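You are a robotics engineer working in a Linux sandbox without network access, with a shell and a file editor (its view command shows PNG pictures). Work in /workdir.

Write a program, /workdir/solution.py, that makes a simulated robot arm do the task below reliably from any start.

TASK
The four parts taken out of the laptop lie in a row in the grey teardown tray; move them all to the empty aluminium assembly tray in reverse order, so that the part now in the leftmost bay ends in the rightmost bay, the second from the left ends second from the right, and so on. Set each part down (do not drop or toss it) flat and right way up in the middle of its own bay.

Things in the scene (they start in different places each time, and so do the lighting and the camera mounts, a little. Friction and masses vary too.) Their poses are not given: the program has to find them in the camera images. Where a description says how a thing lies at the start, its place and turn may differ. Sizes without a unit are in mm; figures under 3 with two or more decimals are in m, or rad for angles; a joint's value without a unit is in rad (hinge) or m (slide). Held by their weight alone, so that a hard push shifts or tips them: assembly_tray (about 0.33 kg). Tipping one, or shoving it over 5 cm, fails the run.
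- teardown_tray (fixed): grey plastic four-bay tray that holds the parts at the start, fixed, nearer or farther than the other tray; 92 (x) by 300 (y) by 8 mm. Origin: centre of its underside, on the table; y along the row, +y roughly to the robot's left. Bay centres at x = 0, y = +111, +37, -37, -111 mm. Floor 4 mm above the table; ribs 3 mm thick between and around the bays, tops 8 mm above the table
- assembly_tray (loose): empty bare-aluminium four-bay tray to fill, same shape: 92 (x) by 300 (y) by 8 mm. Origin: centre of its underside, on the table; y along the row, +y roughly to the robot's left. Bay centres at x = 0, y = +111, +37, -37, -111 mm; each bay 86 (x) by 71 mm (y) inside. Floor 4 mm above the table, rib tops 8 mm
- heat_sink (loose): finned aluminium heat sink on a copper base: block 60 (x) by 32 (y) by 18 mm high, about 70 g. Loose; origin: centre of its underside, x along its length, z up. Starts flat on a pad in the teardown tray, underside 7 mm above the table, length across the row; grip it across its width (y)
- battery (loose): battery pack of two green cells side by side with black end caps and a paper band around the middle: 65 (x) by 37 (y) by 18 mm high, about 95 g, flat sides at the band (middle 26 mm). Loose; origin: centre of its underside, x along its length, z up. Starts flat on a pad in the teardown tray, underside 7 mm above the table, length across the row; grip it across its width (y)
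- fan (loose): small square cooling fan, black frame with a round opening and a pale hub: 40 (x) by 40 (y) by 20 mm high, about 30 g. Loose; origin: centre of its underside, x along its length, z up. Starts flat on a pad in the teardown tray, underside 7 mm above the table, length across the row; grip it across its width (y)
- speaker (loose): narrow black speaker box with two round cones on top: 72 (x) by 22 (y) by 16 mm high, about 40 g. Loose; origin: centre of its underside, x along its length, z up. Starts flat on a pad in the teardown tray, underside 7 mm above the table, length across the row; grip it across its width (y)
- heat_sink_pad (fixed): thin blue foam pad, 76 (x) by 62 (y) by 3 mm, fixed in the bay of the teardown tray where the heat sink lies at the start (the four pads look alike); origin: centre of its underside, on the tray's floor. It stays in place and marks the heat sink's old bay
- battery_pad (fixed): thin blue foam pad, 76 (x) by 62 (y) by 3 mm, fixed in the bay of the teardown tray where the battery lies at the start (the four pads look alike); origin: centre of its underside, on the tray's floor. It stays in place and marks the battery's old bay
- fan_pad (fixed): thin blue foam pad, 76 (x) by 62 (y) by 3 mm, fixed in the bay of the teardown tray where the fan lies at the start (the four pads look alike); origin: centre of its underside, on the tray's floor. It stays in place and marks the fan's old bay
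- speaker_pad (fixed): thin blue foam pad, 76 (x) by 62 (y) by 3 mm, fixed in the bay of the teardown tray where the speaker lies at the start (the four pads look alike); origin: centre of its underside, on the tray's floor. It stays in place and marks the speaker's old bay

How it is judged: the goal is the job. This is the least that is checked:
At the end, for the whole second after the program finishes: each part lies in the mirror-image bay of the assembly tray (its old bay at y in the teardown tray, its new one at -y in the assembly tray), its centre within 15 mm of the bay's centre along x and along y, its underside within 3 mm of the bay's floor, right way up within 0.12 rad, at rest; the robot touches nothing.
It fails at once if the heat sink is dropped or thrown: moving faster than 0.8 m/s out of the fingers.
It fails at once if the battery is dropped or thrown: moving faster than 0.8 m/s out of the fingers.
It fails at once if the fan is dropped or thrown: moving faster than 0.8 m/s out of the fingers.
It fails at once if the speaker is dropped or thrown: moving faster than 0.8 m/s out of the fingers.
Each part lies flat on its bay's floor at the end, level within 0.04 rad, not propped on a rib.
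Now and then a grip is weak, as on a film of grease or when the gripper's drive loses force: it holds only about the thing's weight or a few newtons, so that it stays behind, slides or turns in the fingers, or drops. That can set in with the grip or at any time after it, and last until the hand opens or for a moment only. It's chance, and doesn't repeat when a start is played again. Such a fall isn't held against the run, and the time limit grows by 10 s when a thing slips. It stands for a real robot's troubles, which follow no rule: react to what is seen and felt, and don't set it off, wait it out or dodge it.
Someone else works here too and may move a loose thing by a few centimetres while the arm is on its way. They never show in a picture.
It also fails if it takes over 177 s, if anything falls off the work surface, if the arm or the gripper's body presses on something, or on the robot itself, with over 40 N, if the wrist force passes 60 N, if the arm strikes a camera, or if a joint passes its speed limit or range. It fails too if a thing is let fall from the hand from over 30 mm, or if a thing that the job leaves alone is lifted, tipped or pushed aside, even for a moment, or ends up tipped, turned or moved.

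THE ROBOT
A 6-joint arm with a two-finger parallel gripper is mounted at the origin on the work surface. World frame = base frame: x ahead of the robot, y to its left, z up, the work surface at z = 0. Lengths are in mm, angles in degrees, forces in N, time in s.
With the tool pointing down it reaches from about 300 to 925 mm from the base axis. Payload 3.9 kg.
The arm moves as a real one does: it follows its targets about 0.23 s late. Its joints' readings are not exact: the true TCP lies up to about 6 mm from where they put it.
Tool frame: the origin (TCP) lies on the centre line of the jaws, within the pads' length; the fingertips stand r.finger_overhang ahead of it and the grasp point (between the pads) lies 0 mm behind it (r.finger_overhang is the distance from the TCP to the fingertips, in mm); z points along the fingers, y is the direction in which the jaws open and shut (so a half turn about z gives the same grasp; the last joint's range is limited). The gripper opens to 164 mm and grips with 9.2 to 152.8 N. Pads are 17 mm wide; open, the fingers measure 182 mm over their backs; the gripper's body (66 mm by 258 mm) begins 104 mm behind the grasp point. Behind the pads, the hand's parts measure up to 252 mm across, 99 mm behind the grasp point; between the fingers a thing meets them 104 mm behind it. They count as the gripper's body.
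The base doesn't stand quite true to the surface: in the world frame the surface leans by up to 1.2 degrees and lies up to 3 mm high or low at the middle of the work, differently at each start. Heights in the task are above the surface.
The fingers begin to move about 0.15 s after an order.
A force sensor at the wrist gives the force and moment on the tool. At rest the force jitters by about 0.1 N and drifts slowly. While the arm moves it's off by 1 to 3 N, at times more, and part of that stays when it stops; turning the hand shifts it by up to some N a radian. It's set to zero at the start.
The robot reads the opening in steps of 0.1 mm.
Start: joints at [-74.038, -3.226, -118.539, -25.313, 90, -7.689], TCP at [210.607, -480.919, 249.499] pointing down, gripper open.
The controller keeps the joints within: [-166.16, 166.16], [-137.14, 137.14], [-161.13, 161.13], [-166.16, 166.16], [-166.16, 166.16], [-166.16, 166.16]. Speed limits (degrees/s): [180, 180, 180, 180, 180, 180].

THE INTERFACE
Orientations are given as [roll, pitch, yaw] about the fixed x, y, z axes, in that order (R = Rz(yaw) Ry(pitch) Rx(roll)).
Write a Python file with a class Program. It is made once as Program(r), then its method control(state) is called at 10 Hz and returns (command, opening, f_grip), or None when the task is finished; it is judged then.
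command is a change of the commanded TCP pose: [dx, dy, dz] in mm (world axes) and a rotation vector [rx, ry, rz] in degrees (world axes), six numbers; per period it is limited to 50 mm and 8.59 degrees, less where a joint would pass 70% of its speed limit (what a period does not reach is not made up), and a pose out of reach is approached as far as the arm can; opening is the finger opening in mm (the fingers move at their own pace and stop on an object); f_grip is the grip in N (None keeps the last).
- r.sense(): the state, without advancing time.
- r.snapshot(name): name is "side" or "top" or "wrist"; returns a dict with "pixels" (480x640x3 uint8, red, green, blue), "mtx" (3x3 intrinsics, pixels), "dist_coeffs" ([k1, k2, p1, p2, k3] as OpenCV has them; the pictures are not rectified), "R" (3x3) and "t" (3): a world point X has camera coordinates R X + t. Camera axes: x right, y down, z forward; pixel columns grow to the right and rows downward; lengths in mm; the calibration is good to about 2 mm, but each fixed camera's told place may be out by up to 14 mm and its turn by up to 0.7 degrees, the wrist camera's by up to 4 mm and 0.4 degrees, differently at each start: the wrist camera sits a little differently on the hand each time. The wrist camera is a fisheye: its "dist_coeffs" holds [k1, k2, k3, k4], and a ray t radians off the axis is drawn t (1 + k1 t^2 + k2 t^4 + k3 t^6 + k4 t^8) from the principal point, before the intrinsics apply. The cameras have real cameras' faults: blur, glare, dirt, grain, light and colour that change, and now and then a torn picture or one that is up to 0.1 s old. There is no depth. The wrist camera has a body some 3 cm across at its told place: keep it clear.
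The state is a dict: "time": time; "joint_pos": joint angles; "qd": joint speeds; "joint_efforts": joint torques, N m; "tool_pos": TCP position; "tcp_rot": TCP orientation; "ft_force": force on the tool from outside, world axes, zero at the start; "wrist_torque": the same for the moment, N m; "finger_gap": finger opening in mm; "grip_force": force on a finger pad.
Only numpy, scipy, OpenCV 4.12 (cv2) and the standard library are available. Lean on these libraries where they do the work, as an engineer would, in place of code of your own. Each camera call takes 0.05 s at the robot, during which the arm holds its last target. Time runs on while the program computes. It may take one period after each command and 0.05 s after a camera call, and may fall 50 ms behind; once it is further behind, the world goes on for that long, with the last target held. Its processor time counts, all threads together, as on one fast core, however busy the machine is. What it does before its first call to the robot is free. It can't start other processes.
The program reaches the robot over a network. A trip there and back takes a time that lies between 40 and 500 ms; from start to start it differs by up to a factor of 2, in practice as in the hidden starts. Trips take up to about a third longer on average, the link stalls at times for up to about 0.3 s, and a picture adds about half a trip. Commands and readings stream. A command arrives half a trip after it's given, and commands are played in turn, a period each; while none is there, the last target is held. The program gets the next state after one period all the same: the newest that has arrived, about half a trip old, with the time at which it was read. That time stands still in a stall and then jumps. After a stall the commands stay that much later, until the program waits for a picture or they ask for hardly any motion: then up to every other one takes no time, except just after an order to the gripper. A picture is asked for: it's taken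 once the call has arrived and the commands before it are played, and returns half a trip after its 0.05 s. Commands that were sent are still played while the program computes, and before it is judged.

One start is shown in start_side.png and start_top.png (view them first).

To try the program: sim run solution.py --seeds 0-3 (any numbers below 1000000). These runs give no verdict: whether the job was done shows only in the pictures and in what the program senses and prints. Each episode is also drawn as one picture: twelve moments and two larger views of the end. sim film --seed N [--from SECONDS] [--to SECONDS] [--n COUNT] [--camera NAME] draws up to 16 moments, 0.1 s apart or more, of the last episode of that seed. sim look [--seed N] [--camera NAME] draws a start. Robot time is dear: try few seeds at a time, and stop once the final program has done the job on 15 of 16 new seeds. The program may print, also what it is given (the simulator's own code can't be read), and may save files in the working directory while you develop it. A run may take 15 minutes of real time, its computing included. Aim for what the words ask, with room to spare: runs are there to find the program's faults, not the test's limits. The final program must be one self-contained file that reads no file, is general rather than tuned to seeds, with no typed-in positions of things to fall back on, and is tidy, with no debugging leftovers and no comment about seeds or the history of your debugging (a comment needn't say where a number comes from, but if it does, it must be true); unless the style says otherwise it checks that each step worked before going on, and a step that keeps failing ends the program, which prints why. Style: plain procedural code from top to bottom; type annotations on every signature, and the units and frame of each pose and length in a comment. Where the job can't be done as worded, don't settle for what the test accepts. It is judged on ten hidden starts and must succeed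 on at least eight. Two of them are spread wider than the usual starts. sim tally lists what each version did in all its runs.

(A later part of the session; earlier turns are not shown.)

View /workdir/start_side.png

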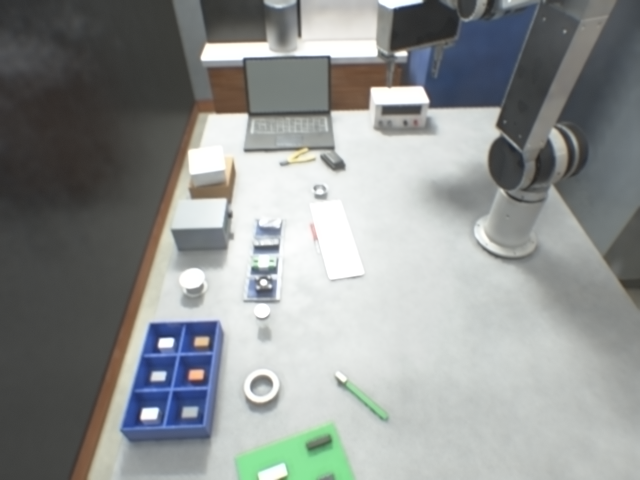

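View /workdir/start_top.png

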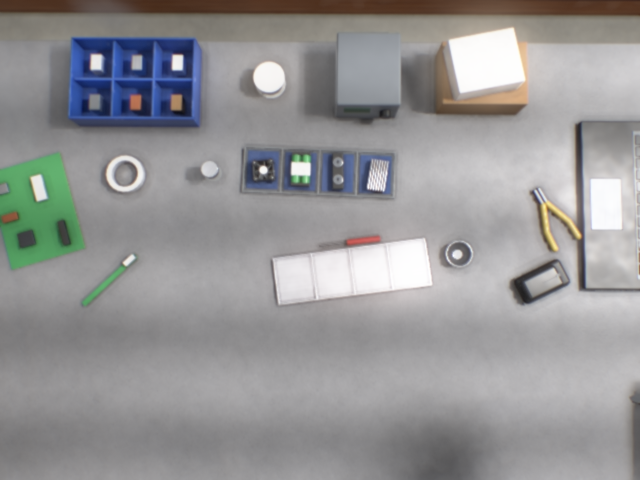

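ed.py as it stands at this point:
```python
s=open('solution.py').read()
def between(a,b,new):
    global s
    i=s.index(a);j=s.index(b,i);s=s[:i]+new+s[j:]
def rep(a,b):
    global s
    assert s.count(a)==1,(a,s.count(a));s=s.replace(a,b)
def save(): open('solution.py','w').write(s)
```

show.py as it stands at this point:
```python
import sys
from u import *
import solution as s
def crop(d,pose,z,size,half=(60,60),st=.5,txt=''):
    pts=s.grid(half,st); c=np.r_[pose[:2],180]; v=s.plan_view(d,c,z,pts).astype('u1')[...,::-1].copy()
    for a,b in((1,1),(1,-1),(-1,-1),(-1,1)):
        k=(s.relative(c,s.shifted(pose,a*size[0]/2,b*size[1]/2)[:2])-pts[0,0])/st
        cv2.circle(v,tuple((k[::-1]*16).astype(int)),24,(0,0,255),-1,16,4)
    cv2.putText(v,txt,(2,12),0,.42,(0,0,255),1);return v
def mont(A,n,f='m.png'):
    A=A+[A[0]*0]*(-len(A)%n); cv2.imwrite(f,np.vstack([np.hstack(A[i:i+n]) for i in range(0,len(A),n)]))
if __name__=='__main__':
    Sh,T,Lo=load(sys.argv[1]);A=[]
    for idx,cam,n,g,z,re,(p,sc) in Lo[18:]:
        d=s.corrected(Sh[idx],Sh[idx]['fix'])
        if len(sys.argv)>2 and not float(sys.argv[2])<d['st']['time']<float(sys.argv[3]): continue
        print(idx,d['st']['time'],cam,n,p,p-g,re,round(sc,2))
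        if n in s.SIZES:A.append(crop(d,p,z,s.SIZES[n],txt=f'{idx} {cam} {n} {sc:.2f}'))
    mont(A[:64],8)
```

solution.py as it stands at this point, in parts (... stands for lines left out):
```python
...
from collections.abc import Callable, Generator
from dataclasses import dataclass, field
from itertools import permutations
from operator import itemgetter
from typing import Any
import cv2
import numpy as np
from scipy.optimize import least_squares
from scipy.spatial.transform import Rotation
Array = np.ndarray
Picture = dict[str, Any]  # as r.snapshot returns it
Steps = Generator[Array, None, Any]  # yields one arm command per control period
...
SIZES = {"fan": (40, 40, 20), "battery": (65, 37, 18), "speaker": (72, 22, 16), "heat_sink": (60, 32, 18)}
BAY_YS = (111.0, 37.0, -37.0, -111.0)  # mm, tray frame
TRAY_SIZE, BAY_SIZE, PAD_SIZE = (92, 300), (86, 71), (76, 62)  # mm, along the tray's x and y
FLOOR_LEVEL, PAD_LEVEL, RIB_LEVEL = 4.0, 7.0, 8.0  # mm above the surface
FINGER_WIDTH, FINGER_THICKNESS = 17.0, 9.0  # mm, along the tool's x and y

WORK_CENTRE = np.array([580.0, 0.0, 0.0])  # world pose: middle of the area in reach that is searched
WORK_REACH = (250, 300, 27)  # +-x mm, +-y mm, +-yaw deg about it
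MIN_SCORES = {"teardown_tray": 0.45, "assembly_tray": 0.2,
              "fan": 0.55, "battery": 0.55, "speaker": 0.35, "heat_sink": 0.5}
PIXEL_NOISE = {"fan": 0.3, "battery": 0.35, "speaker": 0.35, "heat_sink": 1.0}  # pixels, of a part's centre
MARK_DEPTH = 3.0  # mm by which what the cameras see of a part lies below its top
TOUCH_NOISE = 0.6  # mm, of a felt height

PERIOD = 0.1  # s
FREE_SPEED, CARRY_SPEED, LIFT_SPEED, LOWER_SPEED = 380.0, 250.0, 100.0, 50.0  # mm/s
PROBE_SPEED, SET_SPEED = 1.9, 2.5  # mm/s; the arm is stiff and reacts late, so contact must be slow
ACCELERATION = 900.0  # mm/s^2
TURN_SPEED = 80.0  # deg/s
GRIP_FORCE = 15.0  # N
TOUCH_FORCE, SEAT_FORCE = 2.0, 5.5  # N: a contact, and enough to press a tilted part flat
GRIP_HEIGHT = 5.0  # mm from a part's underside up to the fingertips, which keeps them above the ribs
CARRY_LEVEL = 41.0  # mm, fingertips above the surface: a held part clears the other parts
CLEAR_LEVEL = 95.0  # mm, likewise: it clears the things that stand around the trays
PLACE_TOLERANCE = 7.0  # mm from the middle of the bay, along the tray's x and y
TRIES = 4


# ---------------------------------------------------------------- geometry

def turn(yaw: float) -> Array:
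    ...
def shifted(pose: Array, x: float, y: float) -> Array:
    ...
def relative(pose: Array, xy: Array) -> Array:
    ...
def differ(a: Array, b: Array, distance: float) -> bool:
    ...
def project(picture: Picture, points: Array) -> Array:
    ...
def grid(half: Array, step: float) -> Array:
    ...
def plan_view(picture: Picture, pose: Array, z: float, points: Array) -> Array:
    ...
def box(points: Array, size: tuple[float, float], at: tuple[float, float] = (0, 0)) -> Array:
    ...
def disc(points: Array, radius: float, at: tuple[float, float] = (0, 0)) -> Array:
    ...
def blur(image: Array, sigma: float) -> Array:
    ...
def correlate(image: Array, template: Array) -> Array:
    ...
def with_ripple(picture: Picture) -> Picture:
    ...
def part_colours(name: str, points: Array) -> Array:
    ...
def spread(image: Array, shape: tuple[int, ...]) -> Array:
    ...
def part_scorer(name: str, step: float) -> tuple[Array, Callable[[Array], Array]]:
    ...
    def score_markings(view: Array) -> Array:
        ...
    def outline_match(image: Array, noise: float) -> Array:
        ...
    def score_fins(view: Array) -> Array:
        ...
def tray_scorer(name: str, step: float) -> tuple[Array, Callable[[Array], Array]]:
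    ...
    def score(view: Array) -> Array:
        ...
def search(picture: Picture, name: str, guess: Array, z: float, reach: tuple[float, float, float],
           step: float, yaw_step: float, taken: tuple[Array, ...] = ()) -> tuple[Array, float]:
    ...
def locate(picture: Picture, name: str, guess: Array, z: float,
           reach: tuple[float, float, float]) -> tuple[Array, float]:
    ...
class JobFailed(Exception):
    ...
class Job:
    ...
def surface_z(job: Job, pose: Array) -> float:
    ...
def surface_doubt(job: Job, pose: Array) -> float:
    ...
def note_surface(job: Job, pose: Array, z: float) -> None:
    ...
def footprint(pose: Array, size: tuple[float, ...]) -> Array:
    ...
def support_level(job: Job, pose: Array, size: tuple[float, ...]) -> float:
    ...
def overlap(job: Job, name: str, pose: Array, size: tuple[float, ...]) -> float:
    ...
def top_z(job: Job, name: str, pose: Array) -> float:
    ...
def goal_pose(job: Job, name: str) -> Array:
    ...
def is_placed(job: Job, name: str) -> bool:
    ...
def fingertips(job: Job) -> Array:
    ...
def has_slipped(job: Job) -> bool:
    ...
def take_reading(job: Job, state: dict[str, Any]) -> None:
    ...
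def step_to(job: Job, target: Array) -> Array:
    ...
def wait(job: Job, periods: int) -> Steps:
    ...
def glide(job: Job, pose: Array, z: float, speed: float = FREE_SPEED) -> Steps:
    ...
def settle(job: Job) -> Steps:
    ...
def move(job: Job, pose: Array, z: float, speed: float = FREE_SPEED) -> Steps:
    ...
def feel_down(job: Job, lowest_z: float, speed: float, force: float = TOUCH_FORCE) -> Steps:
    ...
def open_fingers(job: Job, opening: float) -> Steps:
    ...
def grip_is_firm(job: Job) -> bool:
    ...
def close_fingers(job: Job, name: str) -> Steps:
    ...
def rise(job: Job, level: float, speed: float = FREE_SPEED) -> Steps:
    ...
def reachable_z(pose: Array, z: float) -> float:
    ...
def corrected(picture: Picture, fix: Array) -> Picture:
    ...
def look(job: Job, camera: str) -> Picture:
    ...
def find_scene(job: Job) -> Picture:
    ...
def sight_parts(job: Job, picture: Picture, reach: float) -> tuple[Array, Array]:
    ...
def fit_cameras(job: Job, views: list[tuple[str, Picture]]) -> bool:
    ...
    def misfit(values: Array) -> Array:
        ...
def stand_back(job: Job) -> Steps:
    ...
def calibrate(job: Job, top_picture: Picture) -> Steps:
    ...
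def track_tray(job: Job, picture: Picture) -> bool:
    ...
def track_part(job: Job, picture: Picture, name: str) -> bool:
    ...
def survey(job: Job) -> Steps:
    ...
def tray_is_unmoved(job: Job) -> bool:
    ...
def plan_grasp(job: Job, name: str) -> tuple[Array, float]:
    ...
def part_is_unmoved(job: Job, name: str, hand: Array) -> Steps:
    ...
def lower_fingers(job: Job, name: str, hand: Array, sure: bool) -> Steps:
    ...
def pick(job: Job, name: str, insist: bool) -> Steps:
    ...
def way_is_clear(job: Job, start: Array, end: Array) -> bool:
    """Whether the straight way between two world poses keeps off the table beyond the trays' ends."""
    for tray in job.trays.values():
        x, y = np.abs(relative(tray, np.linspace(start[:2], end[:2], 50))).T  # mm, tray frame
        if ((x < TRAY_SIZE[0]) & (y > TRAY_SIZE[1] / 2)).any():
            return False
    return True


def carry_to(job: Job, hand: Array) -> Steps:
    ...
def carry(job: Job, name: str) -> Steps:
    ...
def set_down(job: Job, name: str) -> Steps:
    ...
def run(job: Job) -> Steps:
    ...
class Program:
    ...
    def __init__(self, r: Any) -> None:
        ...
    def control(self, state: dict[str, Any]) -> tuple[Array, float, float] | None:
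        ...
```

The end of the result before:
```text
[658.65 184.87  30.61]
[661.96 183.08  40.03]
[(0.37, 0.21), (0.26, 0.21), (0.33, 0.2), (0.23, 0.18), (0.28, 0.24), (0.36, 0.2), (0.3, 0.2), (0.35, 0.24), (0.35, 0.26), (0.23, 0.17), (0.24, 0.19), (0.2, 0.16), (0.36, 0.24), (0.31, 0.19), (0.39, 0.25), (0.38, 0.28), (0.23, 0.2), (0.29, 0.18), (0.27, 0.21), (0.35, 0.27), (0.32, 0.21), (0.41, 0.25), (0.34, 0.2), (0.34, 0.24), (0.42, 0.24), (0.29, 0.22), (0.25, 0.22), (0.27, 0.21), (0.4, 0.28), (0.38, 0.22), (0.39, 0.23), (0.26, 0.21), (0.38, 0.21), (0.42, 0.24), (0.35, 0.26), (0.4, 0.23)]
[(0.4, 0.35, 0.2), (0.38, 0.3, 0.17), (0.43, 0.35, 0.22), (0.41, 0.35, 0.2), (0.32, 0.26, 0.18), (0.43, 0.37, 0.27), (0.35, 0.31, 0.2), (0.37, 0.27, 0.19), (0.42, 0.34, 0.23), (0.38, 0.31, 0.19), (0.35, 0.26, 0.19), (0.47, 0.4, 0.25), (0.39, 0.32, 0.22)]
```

```bash
cd /workdir; python3 - <<'E'
from ed import *
rep('"assembly_tray": 0.2,','"assembly_tray": 0.16,')
rep('CLEAR_LEVEL = 95.0','CLEAR_LEVEL = 85.0')
rep('(x < TRAY_SIZE[0])','(x < TRAY_SIZE[0] / 2 + overhang)')
rep('''beyond the trays' ends."""
''','''beyond the trays' ends."""
    overhang = max(size[0] for size in SIZES.values()) / 2  # mm, of a held part along the tool's x
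''')
save()
E
cat > inject.py <<'E'

_carry=carry; _pick=pick; _n=[0,0]
def carry(job,name):
    _n[0]+=1
    if _n[0]==2:
        print('INJECT tray'); d=np.array([-12,28,0.])
        for n in [n for n in SIZES if is_placed(job,n)]: job.parts[n]=job.parts[n]+d
        job.trays['assembly_tray']=job.trays['assembly_tray']+d
    return (yield from _carry(job,name))
def pick(job,name,insist):
    _n[1]+=1
    if _n[1]==3: print('INJECT part'); job.parts[name]=job.parts[name]+[8,15,0]
    return (yield from _pick(job,name,insist))
E
cp data/43572.pkl data/old12.pkl
cat solution.py wrap.py inject.py > dev.py; sim run dev.py --seeds 12
python3 -c "
from show import *
A=[]
for i in ('old12','43572'):
  Sh=load(i)[0];A+=[Sh[k]['pixels'][...,::-1] for k in (0,-1)]
mont(A,2)"; sed -n '225,$p' solution.py
```

View /workdir/m.png

```text
seed 12: ran (129.19 s, 5.93 s of it while the program computed)
  peaks (forces smoothed over 0.04 s; joint_speed as a share of its limit): {'wrist_N': 24.72, 'joint_speed': 0.5}
  printed:
    ID 43572
    calib [-0.1 -0.2  0.3 -1.2  1.6  9.2  0.   0.  -0.1 -0.4 -0.4 -3.   5.1] [0.08 4.09] [4 3 4 4] 2.5
    19.9417 wrist battery [-0.9   0.47  0.72] 0.95
    28.825 touch 12.245237576312327 11.681579778182279 8.697066472449515
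    35.5333 check [-0.12 -0.16  0.  ] 0.15
    45.2083 set 10.898182367297409 14.886859453022797 7.986477344331504
    52.075 wrist fan [0.13 0.23 0.26] 0.71
    INJECT tray
    63.1667 check [ 12.96 -19.03   0.  ] 0.14
    63.1667 check [ 12.96 -19.04   0.  ] 0.14
    66.6583 TRAY MOVED [ 12.04 -27.95  -0.01] 0.4291247131353953
    66.6583 PART battery [ 12.03 -27.98  -0.08] 0.9135132597748082
    76.225 set 10.18134489906107 10.563920055342892 4.190583597586403
    INJECT part
    82.7917 wrist heat_sink [ -8.07 -15.18  -2.16] 0.85
    82.7917 wrist heat_sink [ -8.18 -15.7   -1.97] 0.85
    86.0083 PART heat_sink [ -7.99 -15.34  -0.04] 0.7848954551198521
    90.15 wrist heat_sink [ 0.11 -0.03 -0.81] 0.86
    97.9333 check [0.03 0.51 0.  ] 0.18
    101.7417 set 14.516676199003253 11.661465238321291 3.8019342761603525
    108.2833 wrist speaker [ 1.28 -0.28  0.16] 0.59
    119.7583 check [-0.01 -0.14  0.  ] 0.17
    123.6083 set 11.863340711603364 8.853874215123762 3.953902513014034
    All four parts lie in their bays.
    final fan[ 1.7 -0.5  0.1] battery[-0.5 -1.5 -0.3] speaker[2.8 0.3 0.2] heat_sink[0.6 0.2 0.3]
seed 12 drawn, picture: /workdir/pics/film_16_12.png
1 run
    """Best world pose and its score on a grid of step (mm) by yaw_step (deg); the rest as in locate.

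    Places close to the world poses in taken count for less.
    """
    half, score = (part_scorer if name in SIZES else tray_scorer)(name, step)
    points = grid(half + reach[:2], step)
    count = round(reach[2] / yaw_step)
    layers = []
    for i in range(-count, count + 1):
        pose = guess + [0, 0, i * yaw_step]  # world
        layer = score(plan_view(picture, pose, z, points))
        for other in taken:
            row, col = relative(pose, other[:2]) / step + np.array(layer.shape) // 2
            layer -= cv2.circle(np.zeros_like(layer), (round(col), round(row)), round(16 / step), 0.15, -1)
        layers.append(layer)
    scores = np.stack(layers, -1)
    peak = np.array(np.unravel_index(scores.argmax(), scores.shape))
    offset = peak - (np.array(scores.shape) - 1) / 2  # grid steps
    for axis, unit in enumerate(np.eye(3, dtype=int)):
        if 0 < peak[axis] < scores.shape[axis] - 1:
            before, top, after = (scores[tuple(peak + i * unit)] for i in (-1, 0, 1))
            offset[axis] += 0.5 * (after - before) / (2 * top - before - after + 1e-9)
    return shifted(guess + [0, 0, offset[2] * yaw_step], *offset[:2] * step), float(scores.max())


def locate(picture: Picture, name: str, guess: Array, z: float,
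           reach: tuple[float, float, float]) -> tuple[Array, float]:
    """World pose and match score of a part or tray whose top is at world height z (mm).

    It is sought within reach (+-x mm, +-y mm, +-yaw deg) of the world pose guess.
    """
    yaw_step = 8.0 if name in SIZES else 1.5  # deg
    rough, _ = search(picture, name, guess, z, reach, 2.0, yaw_step)
    return search(picture, name, rough, z, (4, 4, yaw_step), 1.0, yaw_step / 3)


# ---------------------------------------------------------------- what is known about the job

class JobFailed(Exception):
    """A step keeps failing; the message says which."""


@dataclass
class Job:
    """The robot, its orders and what has been measured so far."""
    r: Any
    state: dict[str, Any] = field(default_factory=dict)  # newest reading
    target: Array = field(default_factory=lambda: np.zeros(4))  # ordered fingertip x, y, z (mm), yaw (deg), world
    opening: float = 70.0  # ordered finger opening, mm
    held: str | None = None  # the part between the fingers
    held_x: float = 0.0  # its centre along the tool's x, mm
    # Correction of each camera's told pose: rotation vector (deg) and shift (mm), camera frame.
    fixes: dict[str, Array] = field(default_factory=lambda: {"top": np.zeros(6), "wrist": np.zeros(6)})
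    # The surface's world z (mm) at WORK_CENTRE and its slopes along world x and y, and their covariance.
    plane: Array = field(default_factory=lambda: np.zeros(3))
    plane_cov: Array = field(default_factory=lambda: np.diag([2.8, 0.013, 0.011]) ** 2)
    trays: dict[str, Array] = field(default_factory=dict)  # world poses
    parts: dict[str, Array] = field(default_factory=dict)  # world poses
    unseen: set[str] = field(default_factory=set)  # parts that the last survey did not find
    goal_ys: dict[str, float] = field(default_factory=dict)  # mm, assembly tray frame


def surface_z(job: Job, pose: Array) -> float:
    """World z (mm) of the work surface under a world pose."""
    return float(np.r_[1, pose[:2] - WORK_CENTRE[:2]] @ job.plane)


def surface_doubt(job: Job, pose: Array) -> float:
    """Standard deviation (mm) of surface_z under a world pose."""
    row = np.r_[1, pose[:2] - WORK_CENTRE[:2]]
    return float(np.sqrt(row @ job.plane_cov @ row + TOUCH_NOISE ** 2))


def note_surface(job: Job, pose: Array, z: float) -> None:
    """Refine the surface plane with its world z (mm) as felt under a world pose, unless that is implausible."""
    error, doubt = z - surface_z(job, pose), surface_doubt(job, pose)  # mm
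    if abs(error) < 3.5 * doubt:
        gain = job.plane_cov @ np.r_[1, pose[:2] - WORK_CENTRE[:2]] / doubt ** 2
        job.plane = job.plane + gain * error
        job.plane_cov = job.plane_cov - np.outer(gain, gain) * doubt ** 2


def footprint(pose: Array, size: tuple[float, ...]) -> Array:
    """World points (mm), 1 mm apart, that fill a rectangle of this size (mm) at a world pose."""
    return grid(np.array(size[:2]) / 2, 1.0) @ turn(pose[2]).T + pose[:2]


def support_level(job: Job, pose: Array, size: tuple[float, ...]) -> float:
    """Highest level (mm) of table or tray under a rectangle of this size (mm) at a world pose."""
    level = 0.0
    for tray, floor in (("teardown_tray", PAD_LEVEL), ("assembly_tray", FLOOR_LEVEL)):
        points = relative(job.trays[tray], footprint(pose, size))  # mm, tray frame
        on_tray = box(points, TRAY_SIZE) > 0.5
        in_bay = sum(box(points, BAY_SIZE, (0, y)) for y in BAY_YS) > 0.1
        level = max(level, float((on_tray * np.where(in_bay, floor, RIB_LEVEL)).max()))
    return level


def overlap(job: Job, name: str, pose: Array, size: tuple[float, ...]) -> float:
    """Area (mm^2) that parts other than the named one share with a rectangle (mm) at a world pose."""
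    xy = footprint(pose, size)  # mm, world
    return float(sum(box(relative(job.parts[n], xy), SIZES[n][:2]).sum() for n in SIZES if n != name))


def top_z(job: Job, name: str, pose: Array) -> float:
    """World z (mm) at which the cameras see the top of a part or tray that lies at a world pose."""
    if name not in SIZES:
        return surface_z(job, pose) + RIB_LEVEL
    return surface_z(job, pose) + support_level(job, pose, SIZES[name]) + SIZES[name][2] - MARK_DEPTH


def goal_pose(job: Job, name: str) -> Array:
    """World pose of the middle of a part's bay in the assembly tray."""
    return shifted(job.trays["assembly_tray"], 0, job.goal_ys[name])


def is_placed(job: Job, name: str) -> bool:
    """Whether the part was last seen in the middle of its bay and clear of the ribs."""
    goal, pose = goal_pose(job, name), job.parts[name]
    offset = np.abs(relative(goal, pose[:2]))  # mm, bay frame
    extent = np.abs(turn(pose[2] - goal[2])) @ SIZES[name][:2] / 2  # mm, bay frame
    return bool((offset < PLACE_TOLERANCE).all() and (offset + extent < np.array(BAY_SIZE) / 2 - 1.5).all())


# ---------------------------------------------------------------- moving

def fingertips(job: Job) -> Array:
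    """Measured fingertip x, y, z (mm) and hand yaw (deg) in the world frame; the hand points down."""
    return np.r_[np.array(job.state["tool_pos"]) - [0, 0, job.r.finger_overhang], job.state["tcp_rot"][2]]


def has_slipped(job: Job) -> bool:
    """Whether the fingers should hold a part, but their gap is not its width."""
    return job.held is not None and abs(job.state["finger_gap"] - SIZES[job.held][1]) > 3.5


def take_reading(job: Job, state: dict[str, Any]) -> None:
    """Store the robot's newest state; a held part goes with the hand for as long as it is felt."""
    job.state = state
    if job.held and not has_slipped(job):
        job.parts[job.held] = shifted(fingertips(job)[[0, 1, 3]], job.held_x, 0)


def step_to(job: Job, target: Array) -> Array:
    """The command for one period that takes the fingertips to x, y, z (mm), yaw (deg) in the world frame."""
    change = target - job.target
    job.target = target
    return np.r_[change[:3], 0, 0, change[3]]


def wait(job: Job, periods: int) -> Steps:
    """Hold still."""
    for _ in range(periods):
        yield step_to(job, job.target)


def glide(job: Job, pose: Array, z: float, speed: float = FREE_SPEED) -> Steps:
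    """Order a smooth straight move to a world pose and fingertip z (mm), at up to speed (mm/s); a slip stops it."""
    start, change = job.target, np.r_[pose[:2], z, pose[2]] - job.target
    length = max(np.linalg.norm(change[:3]), abs(change[3]) * speed / TURN_SPEED)  # mm
    seconds = np.pi / 2 * max(length / speed, np.sqrt(2 * length / ACCELERATION))
    for phase in np.linspace(0, np.pi, int(seconds / PERIOD) + 2)[1:]:
        if has_slipped(job):
            return
        yield step_to(job, start + change * (1 - np.cos(phase)) / 2)


def settle(job: Job) -> Steps:
    """Wait until the arm stands at its target; if it stops short, adopt where it is and return False."""
    for _ in range(25):
        if np.abs(fingertips(job) - job.target).max() < 1.0 and np.abs(job.state["qd"]).max() < 0.8:
            return True
        yield from wait(job, 1)
    job.target = fingertips(job)
    return False


def move(job: Job, pose: Array, z: float, speed: float = FREE_SPEED) -> Steps:
    """As glide, and wait until the arm is there."""
    for _ in range(TRIES):
        yield from glide(job, pose, z, speed)
        if (yield from settle(job)):
            return
    raise JobFailed(f"the arm does not reach x, y, yaw = {pose.round()}, z = {z:.0f}")


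def feel_down(job: Job, lowest_z: float, speed: float, force: float = TOUCH_FORCE) -> Steps:
    """Creep down at speed (mm/s) until the load has grown by force (N).

    Returns the fingertips' world z (mm) there, or None if they reach lowest_z (mm, world) freely.
    """
    forces = [job.state["ft_force"][2]]  # N, world z
    lag = 8  # periods until an order shows in the readings
    for _ in range(int(max(job.target[2] - lowest_z, 0) / (speed * PERIOD)) + lag):
        yield step_to(job, job.target - [0, 0, np.clip(job.target[2] - lowest_z, 0, speed * PERIOD), 0])
        if job.state["ft_force"][2] - np.median(forces) > force:
            z = fingertips(job)[2]
            for relief in (1.5, 0.3):  # mm above the contact; overshooting takes the load off sooner
                yield step_to(job, np.r_[job.target[:2], z + relief, job.target[3]])
            return z
        if has_slipped(job):
            break
        forces.append(job.state["ft_force"][2])
    return None


def open_fingers(job: Job, opening: float) -> Steps:
    """Set the free fingers to an opening (mm) and wait until they are there."""
    job.held, job.opening = None, opening
    for _ in range(30):
        if abs(job.state["finger_gap"] - opening) < 1.5:
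            return True
        yield from wait(job, 1)
    return False


def grip_is_firm(job: Job) -> bool:
    """Whether the pads press about as hard as ordered."""
    return job.state["grip_force"] > 0.6 * GRIP_FORCE


def close_fingers(job: Job, name: str) -> Steps:
    """Close on a part; return whether the fingers have stopped at its width and press firmly."""
    width = SIZES[name][1]  # mm
    job.opening = width - 5.5
    stopped = 0  # periods
    for _ in range(25):
        yield from wait(job, 1)
        stopped += job.state["finger_gap"] < width + 2
        if stopped == 4:
            break
    return abs(job.state["finger_gap"] - width) < 2.5 and grip_is_firm(job)


def rise(job: Job, level: float, speed: float = FREE_SPEED) -> Steps:
    """Order the fingertips straight up to a level (mm), at up to speed (mm/s)."""
    here = job.target[[0, 1, 3]]  # world pose
    yield from glide(job, here, max(job.target[2], surface_z(job, here) + level), speed)


def reachable_z(pose: Array, z: float) -> float:
    """Fingertip world z (mm), raised where the world pose is so near the base that the elbow would fold up."""
    return max(z, 2.4 * (385 - float(np.hypot(*pose[:2]))))


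# ---------------------------------------------------------------- looking

def corrected(picture: Picture, fix: Array) -> Picture:
    """The picture with its camera pose corrected by a rotation vector (deg) and shift (mm), camera frame."""
    rotation = Rotation.from_rotvec(fix[:3], degrees=True).as_matrix()
    return {**picture, "R": rotation @ picture["R"], "t": rotation @ picture["t"] + fix[3:]}


def look(job: Job, camera: str) -> Picture:
    """Take a picture, with the best known camera pose."""
    picture = corrected(job.r.snapshot(camera), job.fixes[camera])
    return with_ripple(picture) if camera == "top" else picture


def find_scene(job: Job) -> Picture:
    """Find the trays, and which part lies in which bay; return the top picture that shows them."""
    for _ in range(TRIES):
        picture = look(job, "top")
        scores = {}
        for tray in ("teardown_tray", "assembly_tray"):
            job.trays[tray], scores[tray] = locate(picture, tray, WORK_CENTRE, RIB_LEVEL, WORK_REACH)
        fits = {(name, y): locate(picture, name, shifted(job.trays["teardown_tray"], 0, y),
                                  PAD_LEVEL + SIZES[name][2], (16, 20, 24)) for name in SIZES for y in BAY_YS}
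        order = max(permutations(BAY_YS), key=lambda ys: sum(fits[key][1] for key in zip(SIZES, ys)))
        for name, y in zip(SIZES, order):
            job.parts[name], scores[name] = fits[name, y]
            job.goal_ys[name] = -y
        missing = [name for name, score in scores.items() if score < MIN_SCORES[name]]
        if not missing:
            return picture
    raise JobFailed(f"cannot find {', '.join(missing)} at the start")


def sight_parts(job: Job, picture: Picture, reach: float) -> tuple[Array, Array]:
    """Pixels of the middles of the parts' tops, sought within reach (mm), and which of them were found."""
    tops, found = [], []  # mm, world
    for name, guess in job.parts.items():
        z = PAD_LEVEL + SIZES[name][2]  # mm, world
        pose, score = locate(picture, name, guess, z, (reach, reach, 8))
< truncated lines 315-342 >
...pe), axis=-1) < 4
    print('calib', fit.x[:13].round(1), fit.x[13:15] * 1000, used.sum(1), np.abs(fit.fun[15:]).max().round(1))  #DBG
    if (used & used[0]).sum(1).min() < 2:
        return False
    job.fixes, job.plane = {"top": unknowns[:6], "wrist": unknowns[6:12]}, unknowns[12:15]
    for pose, xy in zip(job.parts.values(), unknowns[15:].reshape(-1, 2)):
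        pose[:2] = xy
    return True


def stand_back(job: Job) -> Steps:
    """Take the hand towards the base, out of the fixed cameras' view of the trays."""
    nearest = min(pose[0] for pose in [*job.trays.values(), *job.parts.values()])  # mm, world x
    pose = np.array([max(nearest - 125, 315), job.target[1], 0])  # world
    yield from rise(job, CLEAR_LEVEL)
    yield from move(job, pose, reachable_z(pose, surface_z(job, pose) + CLEAR_LEVEL))


def calibrate(job: Job, top_picture: Picture) -> Steps:
    """Tie the cameras to the arm by viewing the parts with the hand turned three ways."""
    for _ in range(TRIES):
        views = [("top", top_picture)]
        for x, y, yaw in ((-10, 135, -90), (-60, -14, 0), (10, -135, 90)):  # mm, mm, deg, teardown tray frame
            hand = shifted(job.trays["teardown_tray"], x, y) + [0, 0, yaw]  # world pose
            yield from move(job, hand, reachable_z(hand, CLEAR_LEVEL))
            views.append(("wrist", job.r.snapshot("wrist")))
        yield from stand_back(job)
        if fit_cameras(job, views):
            top_picture = corrected(top_picture, job.fixes["top"])
            for tray, pose in job.trays.items():
                job.trays[tray], _ = locate(top_picture, tray, pose, top_z(job, tray, pose), (36, 36, 1.5))
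            return
        top_picture = find_scene(job)
    raise JobFailed("the wrist and top cameras do not agree on where the parts are")


def track_tray(job: Job, picture: Picture) -> bool:
    """Update the assembly tray's pose from a top picture; return whether it lies where it was thought to."""
    old = job.trays["assembly_tray"]  # world pose
    new, score = locate(picture, "assembly_tray", old, top_z(job, "assembly_tray", old), (66, 66, 18))
    if score < MIN_SCORES["assembly_tray"]:
        return False
    job.trays["assembly_tray"] = new
    if differ(old, new, 2.5): print(job.state['time'], 'TRAY MOVED', new - old, score)  #DBG
    return not differ(old, new, 2.5)


def track_part(job: Job, picture: Picture, name: str) -> bool:
    """Update a part's pose from a top picture; return whether it lies where it was thought to."""
    old = job.parts[name]  # world pose
    new, score = locate(picture, name, old, top_z(job, name, old), (16, 16, 16))
    if score < MIN_SCORES[name] or differ(old, new, 6):
        others = tuple(pose for other, pose in job.parts.items() if other != name)  # world poses
        new, _ = search(picture, name, old * [1, 1, 0], top_z(job, name, old), (110, 110, 88), 2.0, 8.0, others)
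        new, score = locate(picture, name, new, top_z(job, name, new), (4, 4, 8))
    if score < MIN_SCORES[name] or differ(old, new, 4): print(job.state['time'], 'PART', name, new - old, score)  #DBG
    if score < MIN_SCORES[name]:
        job.unseen.add(name)
        return False
    symmetry = 90 if SIZES[name][0] == SIZES[name][1] else 180  # deg
    new[2] = (new[2] + symmetry / 2) % symmetry - symmetry / 2
    job.parts[name] = new
    job.unseen.discard(name)
    return not differ(old, new, 4)


def survey(job: Job) -> Steps:
    """Stand back and find the loose things; whatever has moved is confirmed in a further picture."""
    yield from stand_back(job)
    if has_slipped(job):
        return
    tray_confirmed = False
    for _ in range(TRIES):
        picture = look(job, "top")
        steady = [track_tray(job, picture)] + [track_part(job, picture, n) for n in SIZES if n != job.held]
        tray_confirmed |= steady[0]
        if all(steady):
            return
    if not tray_confirmed:
        raise JobFailed("cannot find the assembly tray any more")


def tray_is_unmoved(job: Job) -> bool:
    """With the hand over one end of the assembly tray: whether the other end shows where it is thought to be."""
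    tray, picture = job.trays["assembly_tray"], look(job, "top")
    # Corners (mm, world) of a box around the gripper's body, widened along x to take in the wrist.
    corners = np.array([[*shifted(job.target[[0, 1, 3]], x, y)[:2], job.target[2] + z]
                        for x in (-150, 150) for y in (-129, 129) for z in (112, 225)])
    cv2.fillConvexPoly(picture["pixels"], cv2.convexHull(project(picture, corners).astype(np.int32)), 0)
    seen, _ = search(picture, "assembly_tray", tray, top_z(job, "assembly_tray", tray), (20, 20, 0), 1.0, 1.0)
    print(job.state['time'], 'check', seen - tray, round(_, 2))  #DBG
    return bool((np.abs(relative(tray, seen[:2])) < (4, 8)).all())  # mm; a bay has less room along x


# ---------------------------------------------------------------- picking and placing

def plan_grasp(job: Job, name: str) -> tuple[Array, float]:
    """World pose of the hand and finger opening (mm) that keep the fingers clearest of the other parts."""
    length, width, _ = SIZES[name]  # mm
    pose = job.parts[name]
    options = []
    for yaw in (0, -np.copysign(90, pose[2])) if length == width else (0,):  # deg, part frame
        for x in (0, -length / 8, length / 8, -length / 4, length / 4):  # mm, part frame
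            for play in (14, 8):  # mm of opening beyond the part's width
                hand = shifted(pose + [0, 0, yaw], x, 0)
                fingers = [shifted(hand, 0, side * (width + play + FINGER_THICKNESS) / 2) for side in (-1, 1)]
                clash = sum(overlap(job, name, f, (FINGER_WIDTH + 3, FINGER_THICKNESS + 3)) for f in fingers)
                options.append((clash + abs(x) + abs(yaw) / 30 - play / 3, hand, width + play))
    return min(options, key=itemgetter(0))[1:]


def part_is_unmoved(job: Job, name: str, hand: Array) -> Steps:
    """Stop just short of the hand's world pose and check with the wrist camera that the part is still there."""
    pose, behind = job.parts[name], shifted(hand, -36, 0)  # world poses
    yield from move(job, behind, reachable_z(behind, surface_z(job, pose) + CLEAR_LEVEL))
    for _ in range(2):
        seen, score = locate(look(job, "wrist"), name, pose, top_z(job, name, pose), (12, 12, 16))
        print(job.state['time'], 'wrist', name, seen - pose, round(score, 2))  #DBG
        if score > 0.7 * MIN_SCORES[name] and not differ(seen, pose, 5):
            return True
    return False


def lower_fingers(job: Job, name: str, hand: Array, sure: bool) -> Steps:
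    """Lower the open fingers around a part, at the hand's world pose; return whether they got there.

    Unless the part is sure to be there and lies freely on a pad, they feel their way.
    """
    pose, height = job.parts[name], SIZES[name][2]  # world pose, mm
    span = (FINGER_WIDTH, job.opening + 2 * FINGER_THICKNESS)  # mm, tool x and y over the fingers
    under_part, under_fingers = support_level(job, pose, SIZES[name]), support_level(job, hand, span)  # mm
    top_level = under_part + height  # mm
    if overlap(job, name, pose, SIZES[name]) > 60:  # it rests partly or wholly on another part
        tallest = max(size[2] for size in SIZES.values())  # mm
        top_level += tallest
        under_part += tallest if overlap(job, name, pose, (2, 2)) > 4 else tallest / 4
    on_pad = box(relative(job.trays["teardown_tray"], pose[:2]), TRAY_SIZE) > 0.5
    grip_level = max(under_part + GRIP_HEIGHT, under_fingers + 1.5)  # mm
    margin = 1 + 2.5 * surface_doubt(job, hand)  # mm
    yield from move(job, hand, surface_z(job, hand) + max(CARRY_LEVEL, top_level + 12))

    if not (sure and on_pad and overlap(job, name, hand, (SIZES[name][0], span[1])) < 60):
        yield from move(job, hand, surface_z(job, hand) + top_level + margin, LOWER_SPEED)
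        z = yield from feel_down(job, surface_z(job, hand) + grip_level, SET_SPEED)  # mm, world
        print(job.state['time'], 'careful', z, surface_z(job, hand), under_part, under_fingers)  #DBG
        if z is not None:
            yield from move(job, hand, z + 1.5)
            return z - surface_z(job, hand) < under_part + height - 7
    if margin > GRIP_HEIGHT - 0.5:  # too unsure of the height: feel for the tray beside the part
        floor_z = surface_z(job, hand) + under_fingers  # mm, world
        yield from move(job, hand, min(floor_z + margin, job.target[2]), LOWER_SPEED)
        z = yield from feel_down(job, floor_z - margin - 2, PROBE_SPEED)
        print(job.state['time'], 'touch', z, floor_z, margin)  #DBG
        if z is None:
            return False
        note_surface(job, hand, z - under_fingers)
        grip_level = max(grip_level, z + 1.5 - surface_z(job, hand))
    yield from move(job, hand, surface_z(job, hand) + grip_level, LOWER_SPEED)
    return True


def pick(job: Job, name: str, insist: bool) -> Steps:
    """Grip a part and lift it; return whether it is in the hand.

    If the wrist camera cannot confirm the part's place, give up, or with insist go on by feel.
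    """
    hand, job.opening = plan_grasp(job, name)
    opening = job.opening  # mm
    sure = yield from part_is_unmoved(job, name, hand)
    if not (sure or insist) or not (yield from open_fingers(job, opening)):
        return False
    if not (yield from lower_fingers(job, name, hand, sure)):
        return False
    for _ in range(2):
        if (yield from close_fingers(job, name)):
            break
        print(f"No firm grip on the {name}.")
        yield from open_fingers(job, opening)
    else:
        return False
    job.held, job.held_x = name, relative(hand, job.parts[name][:2])[0]
    grip_z = job.target[2]  # mm, world
    yield from rise(job, max(CARRY_LEVEL, grip_z - surface_z(job, hand) + 15), LIFT_SPEED)
    yield from settle(job)
    if not (has_slipped(job) or grip_is_firm(job)):
        print(f"The grip on the {name} has weakened; putting it back.")
        yield from move(job, hand, grip_z + 0.5, LOWER_SPEED)
        yield from open_fingers(job, opening)
        return False
    return not has_slipped(job)


def way_is_clear(job: Job, start: Array, end: Array) -> bool:
    """Whether the straight way between two world poses keeps off the table beyond the trays' ends."""
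    overhang = max(size[0] for size in SIZES.values()) / 2  # mm, of a held part along the tool's x
    for tray in job.trays.values():
        x, y = np.abs(relative(tray, np.linspace(start[:2], end[:2], 50))).T  # mm, tray frame
        if ((x < TRAY_SIZE[0] / 2 + overhang) & (y > TRAY_SIZE[1] / 2)).any():
            return False
    return True


def carry_to(job: Job, hand: Array) -> Steps:
    """Take the hand to a world pose at carrying level: low where the way is clear, otherwise over the top."""
    here = job.target[[0, 1, 3]]  # world pose
    if job.target[2] - surface_z(job, here) > CARRY_LEVEL + 5 or not way_is_clear(job, here, hand):
        yield from rise(job, CLEAR_LEVEL, LIFT_SPEED)
        yield from glide(job, hand, surface_z(job, hand) + CLEAR_LEVEL, CARRY_SPEED)
        yield from wait(job, 2)
    yield from move(job, hand, surface_z(job, hand) + CARRY_LEVEL, CARRY_SPEED)


def carry(job: Job, name: str) -> Steps:
    """Take the held part over its bay, following the tray if it is moved; return whether it is still held."""
    bay_y = job.goal_ys[name]  # mm, tray frame
    lookout = shifted(job.trays["assembly_tray"], -job.held_x, np.copysign(max(abs(bay_y), 85), bay_y))  # world pose
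    yield from carry_to(job, lookout)
    if not (has_slipped(job) or any(tray_is_unmoved(job) for _ in range(2))):
        yield from survey(job)
    hand = shifted(goal_pose(job, name), -job.held_x, 0)  # world pose
    yield from carry_to(job, hand)
    return not has_slipped(job)


def set_down(job: Job, name: str) -> Steps:
    """Lower the held part until it is felt to stand, then let go."""
    hand = job.target[[0, 1, 3]]  # world pose
    rest_z = surface_z(job, hand) + FLOOR_LEVEL + GRIP_HEIGHT  # mm, world, of the fingertips
    margin = 1.5 + 2.5 * surface_doubt(job, hand)  # mm
    free_force = job.state["ft_force"][2]  # N, world z
    yield from move(job, hand, rest_z + margin, LOWER_SPEED)
    load = max(job.state["ft_force"][2] - free_force, 0)  # N; a part that has slid down stands already
    if load < 2 * SEAT_FORCE:
        force = max(SEAT_FORCE - load, TOUCH_FORCE)  # N
        z = yield from feel_down(job, rest_z - margin - GRIP_HEIGHT, SET_SPEED, force)  # mm, world
        print(job.state['time'], 'set', z, rest_z, margin)  #DBG
        if z is not None:
            note_surface(job, hand, z - FLOOR_LEVEL - GRIP_HEIGHT)
        elif not has_slipped(job):
            raise JobFailed(f"the {name} does not meet the floor of its bay")
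    yield from wait(job, 2)
    if not (yield from open_fingers(job, SIZES[name][1] + 9.0)):
        raise JobFailed(f"the fingers do not let go of the {name}")


# ---------------------------------------------------------------- the job

def run(job: Job) -> Steps:
    """Move one part at a time, until a fresh look shows every part in the middle of its bay."""
    top_picture = find_scene(job)
    yield from wait(job, 1)
    job.target = fingertips(job)
    yield from calibrate(job, top_picture)
    yield from survey(job)
    attempts = dict.fromkeys(SIZES, 0)
    while waiting := [name for name in SIZES if name not in job.unseen and not is_placed(job, name)]:
        # A part that has gone astray comes first, then those bound for the inner bays.
        *_, name = min((attempts[n] == 0, abs(job.goal_ys[n]), n) for n in waiting)
        if attempts[name] > TRIES:
            raise JobFailed(f"the {name} is not in its bay after {attempts[name]} attempts")
        if (yield from pick(job, name, insist=attempts[name] > 0)) and (yield from carry(job, name)):
            yield from set_down(job, name)
        if has_slipped(job):
            print(f"The {name} slipped from the fingers.")
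            job.held = None
        attempts[name] += 1
        yield from survey(job)
    if job.unseen:
        raise JobFailed(f"cannot find the {', '.join(sorted(job.unseen))} lying right way up")
    print("All four parts lie in their bays.")


class Program:
    """The robot's entry point: plays run one control period at a time."""

    def __init__(self, r: Any) -> None:
        cv2.setNumThreads(1)
        self.job = Job(r)
        self.steps = run(self.job)

    def control(self, state: dict[str, Any]) -> tuple[Array, float, float] | None:
        """Next pose change (mm and deg, world axes), finger opening (mm) and grip (N); None at the end."""
        take_reading(self.job, state)
        try:
            return next(self.steps), self.job.opening, GRIP_FORCE
        except StopIteration:
            return None
        except JobFailed as reason:
            print(f"Stopped: {reason}.")
            return None
```

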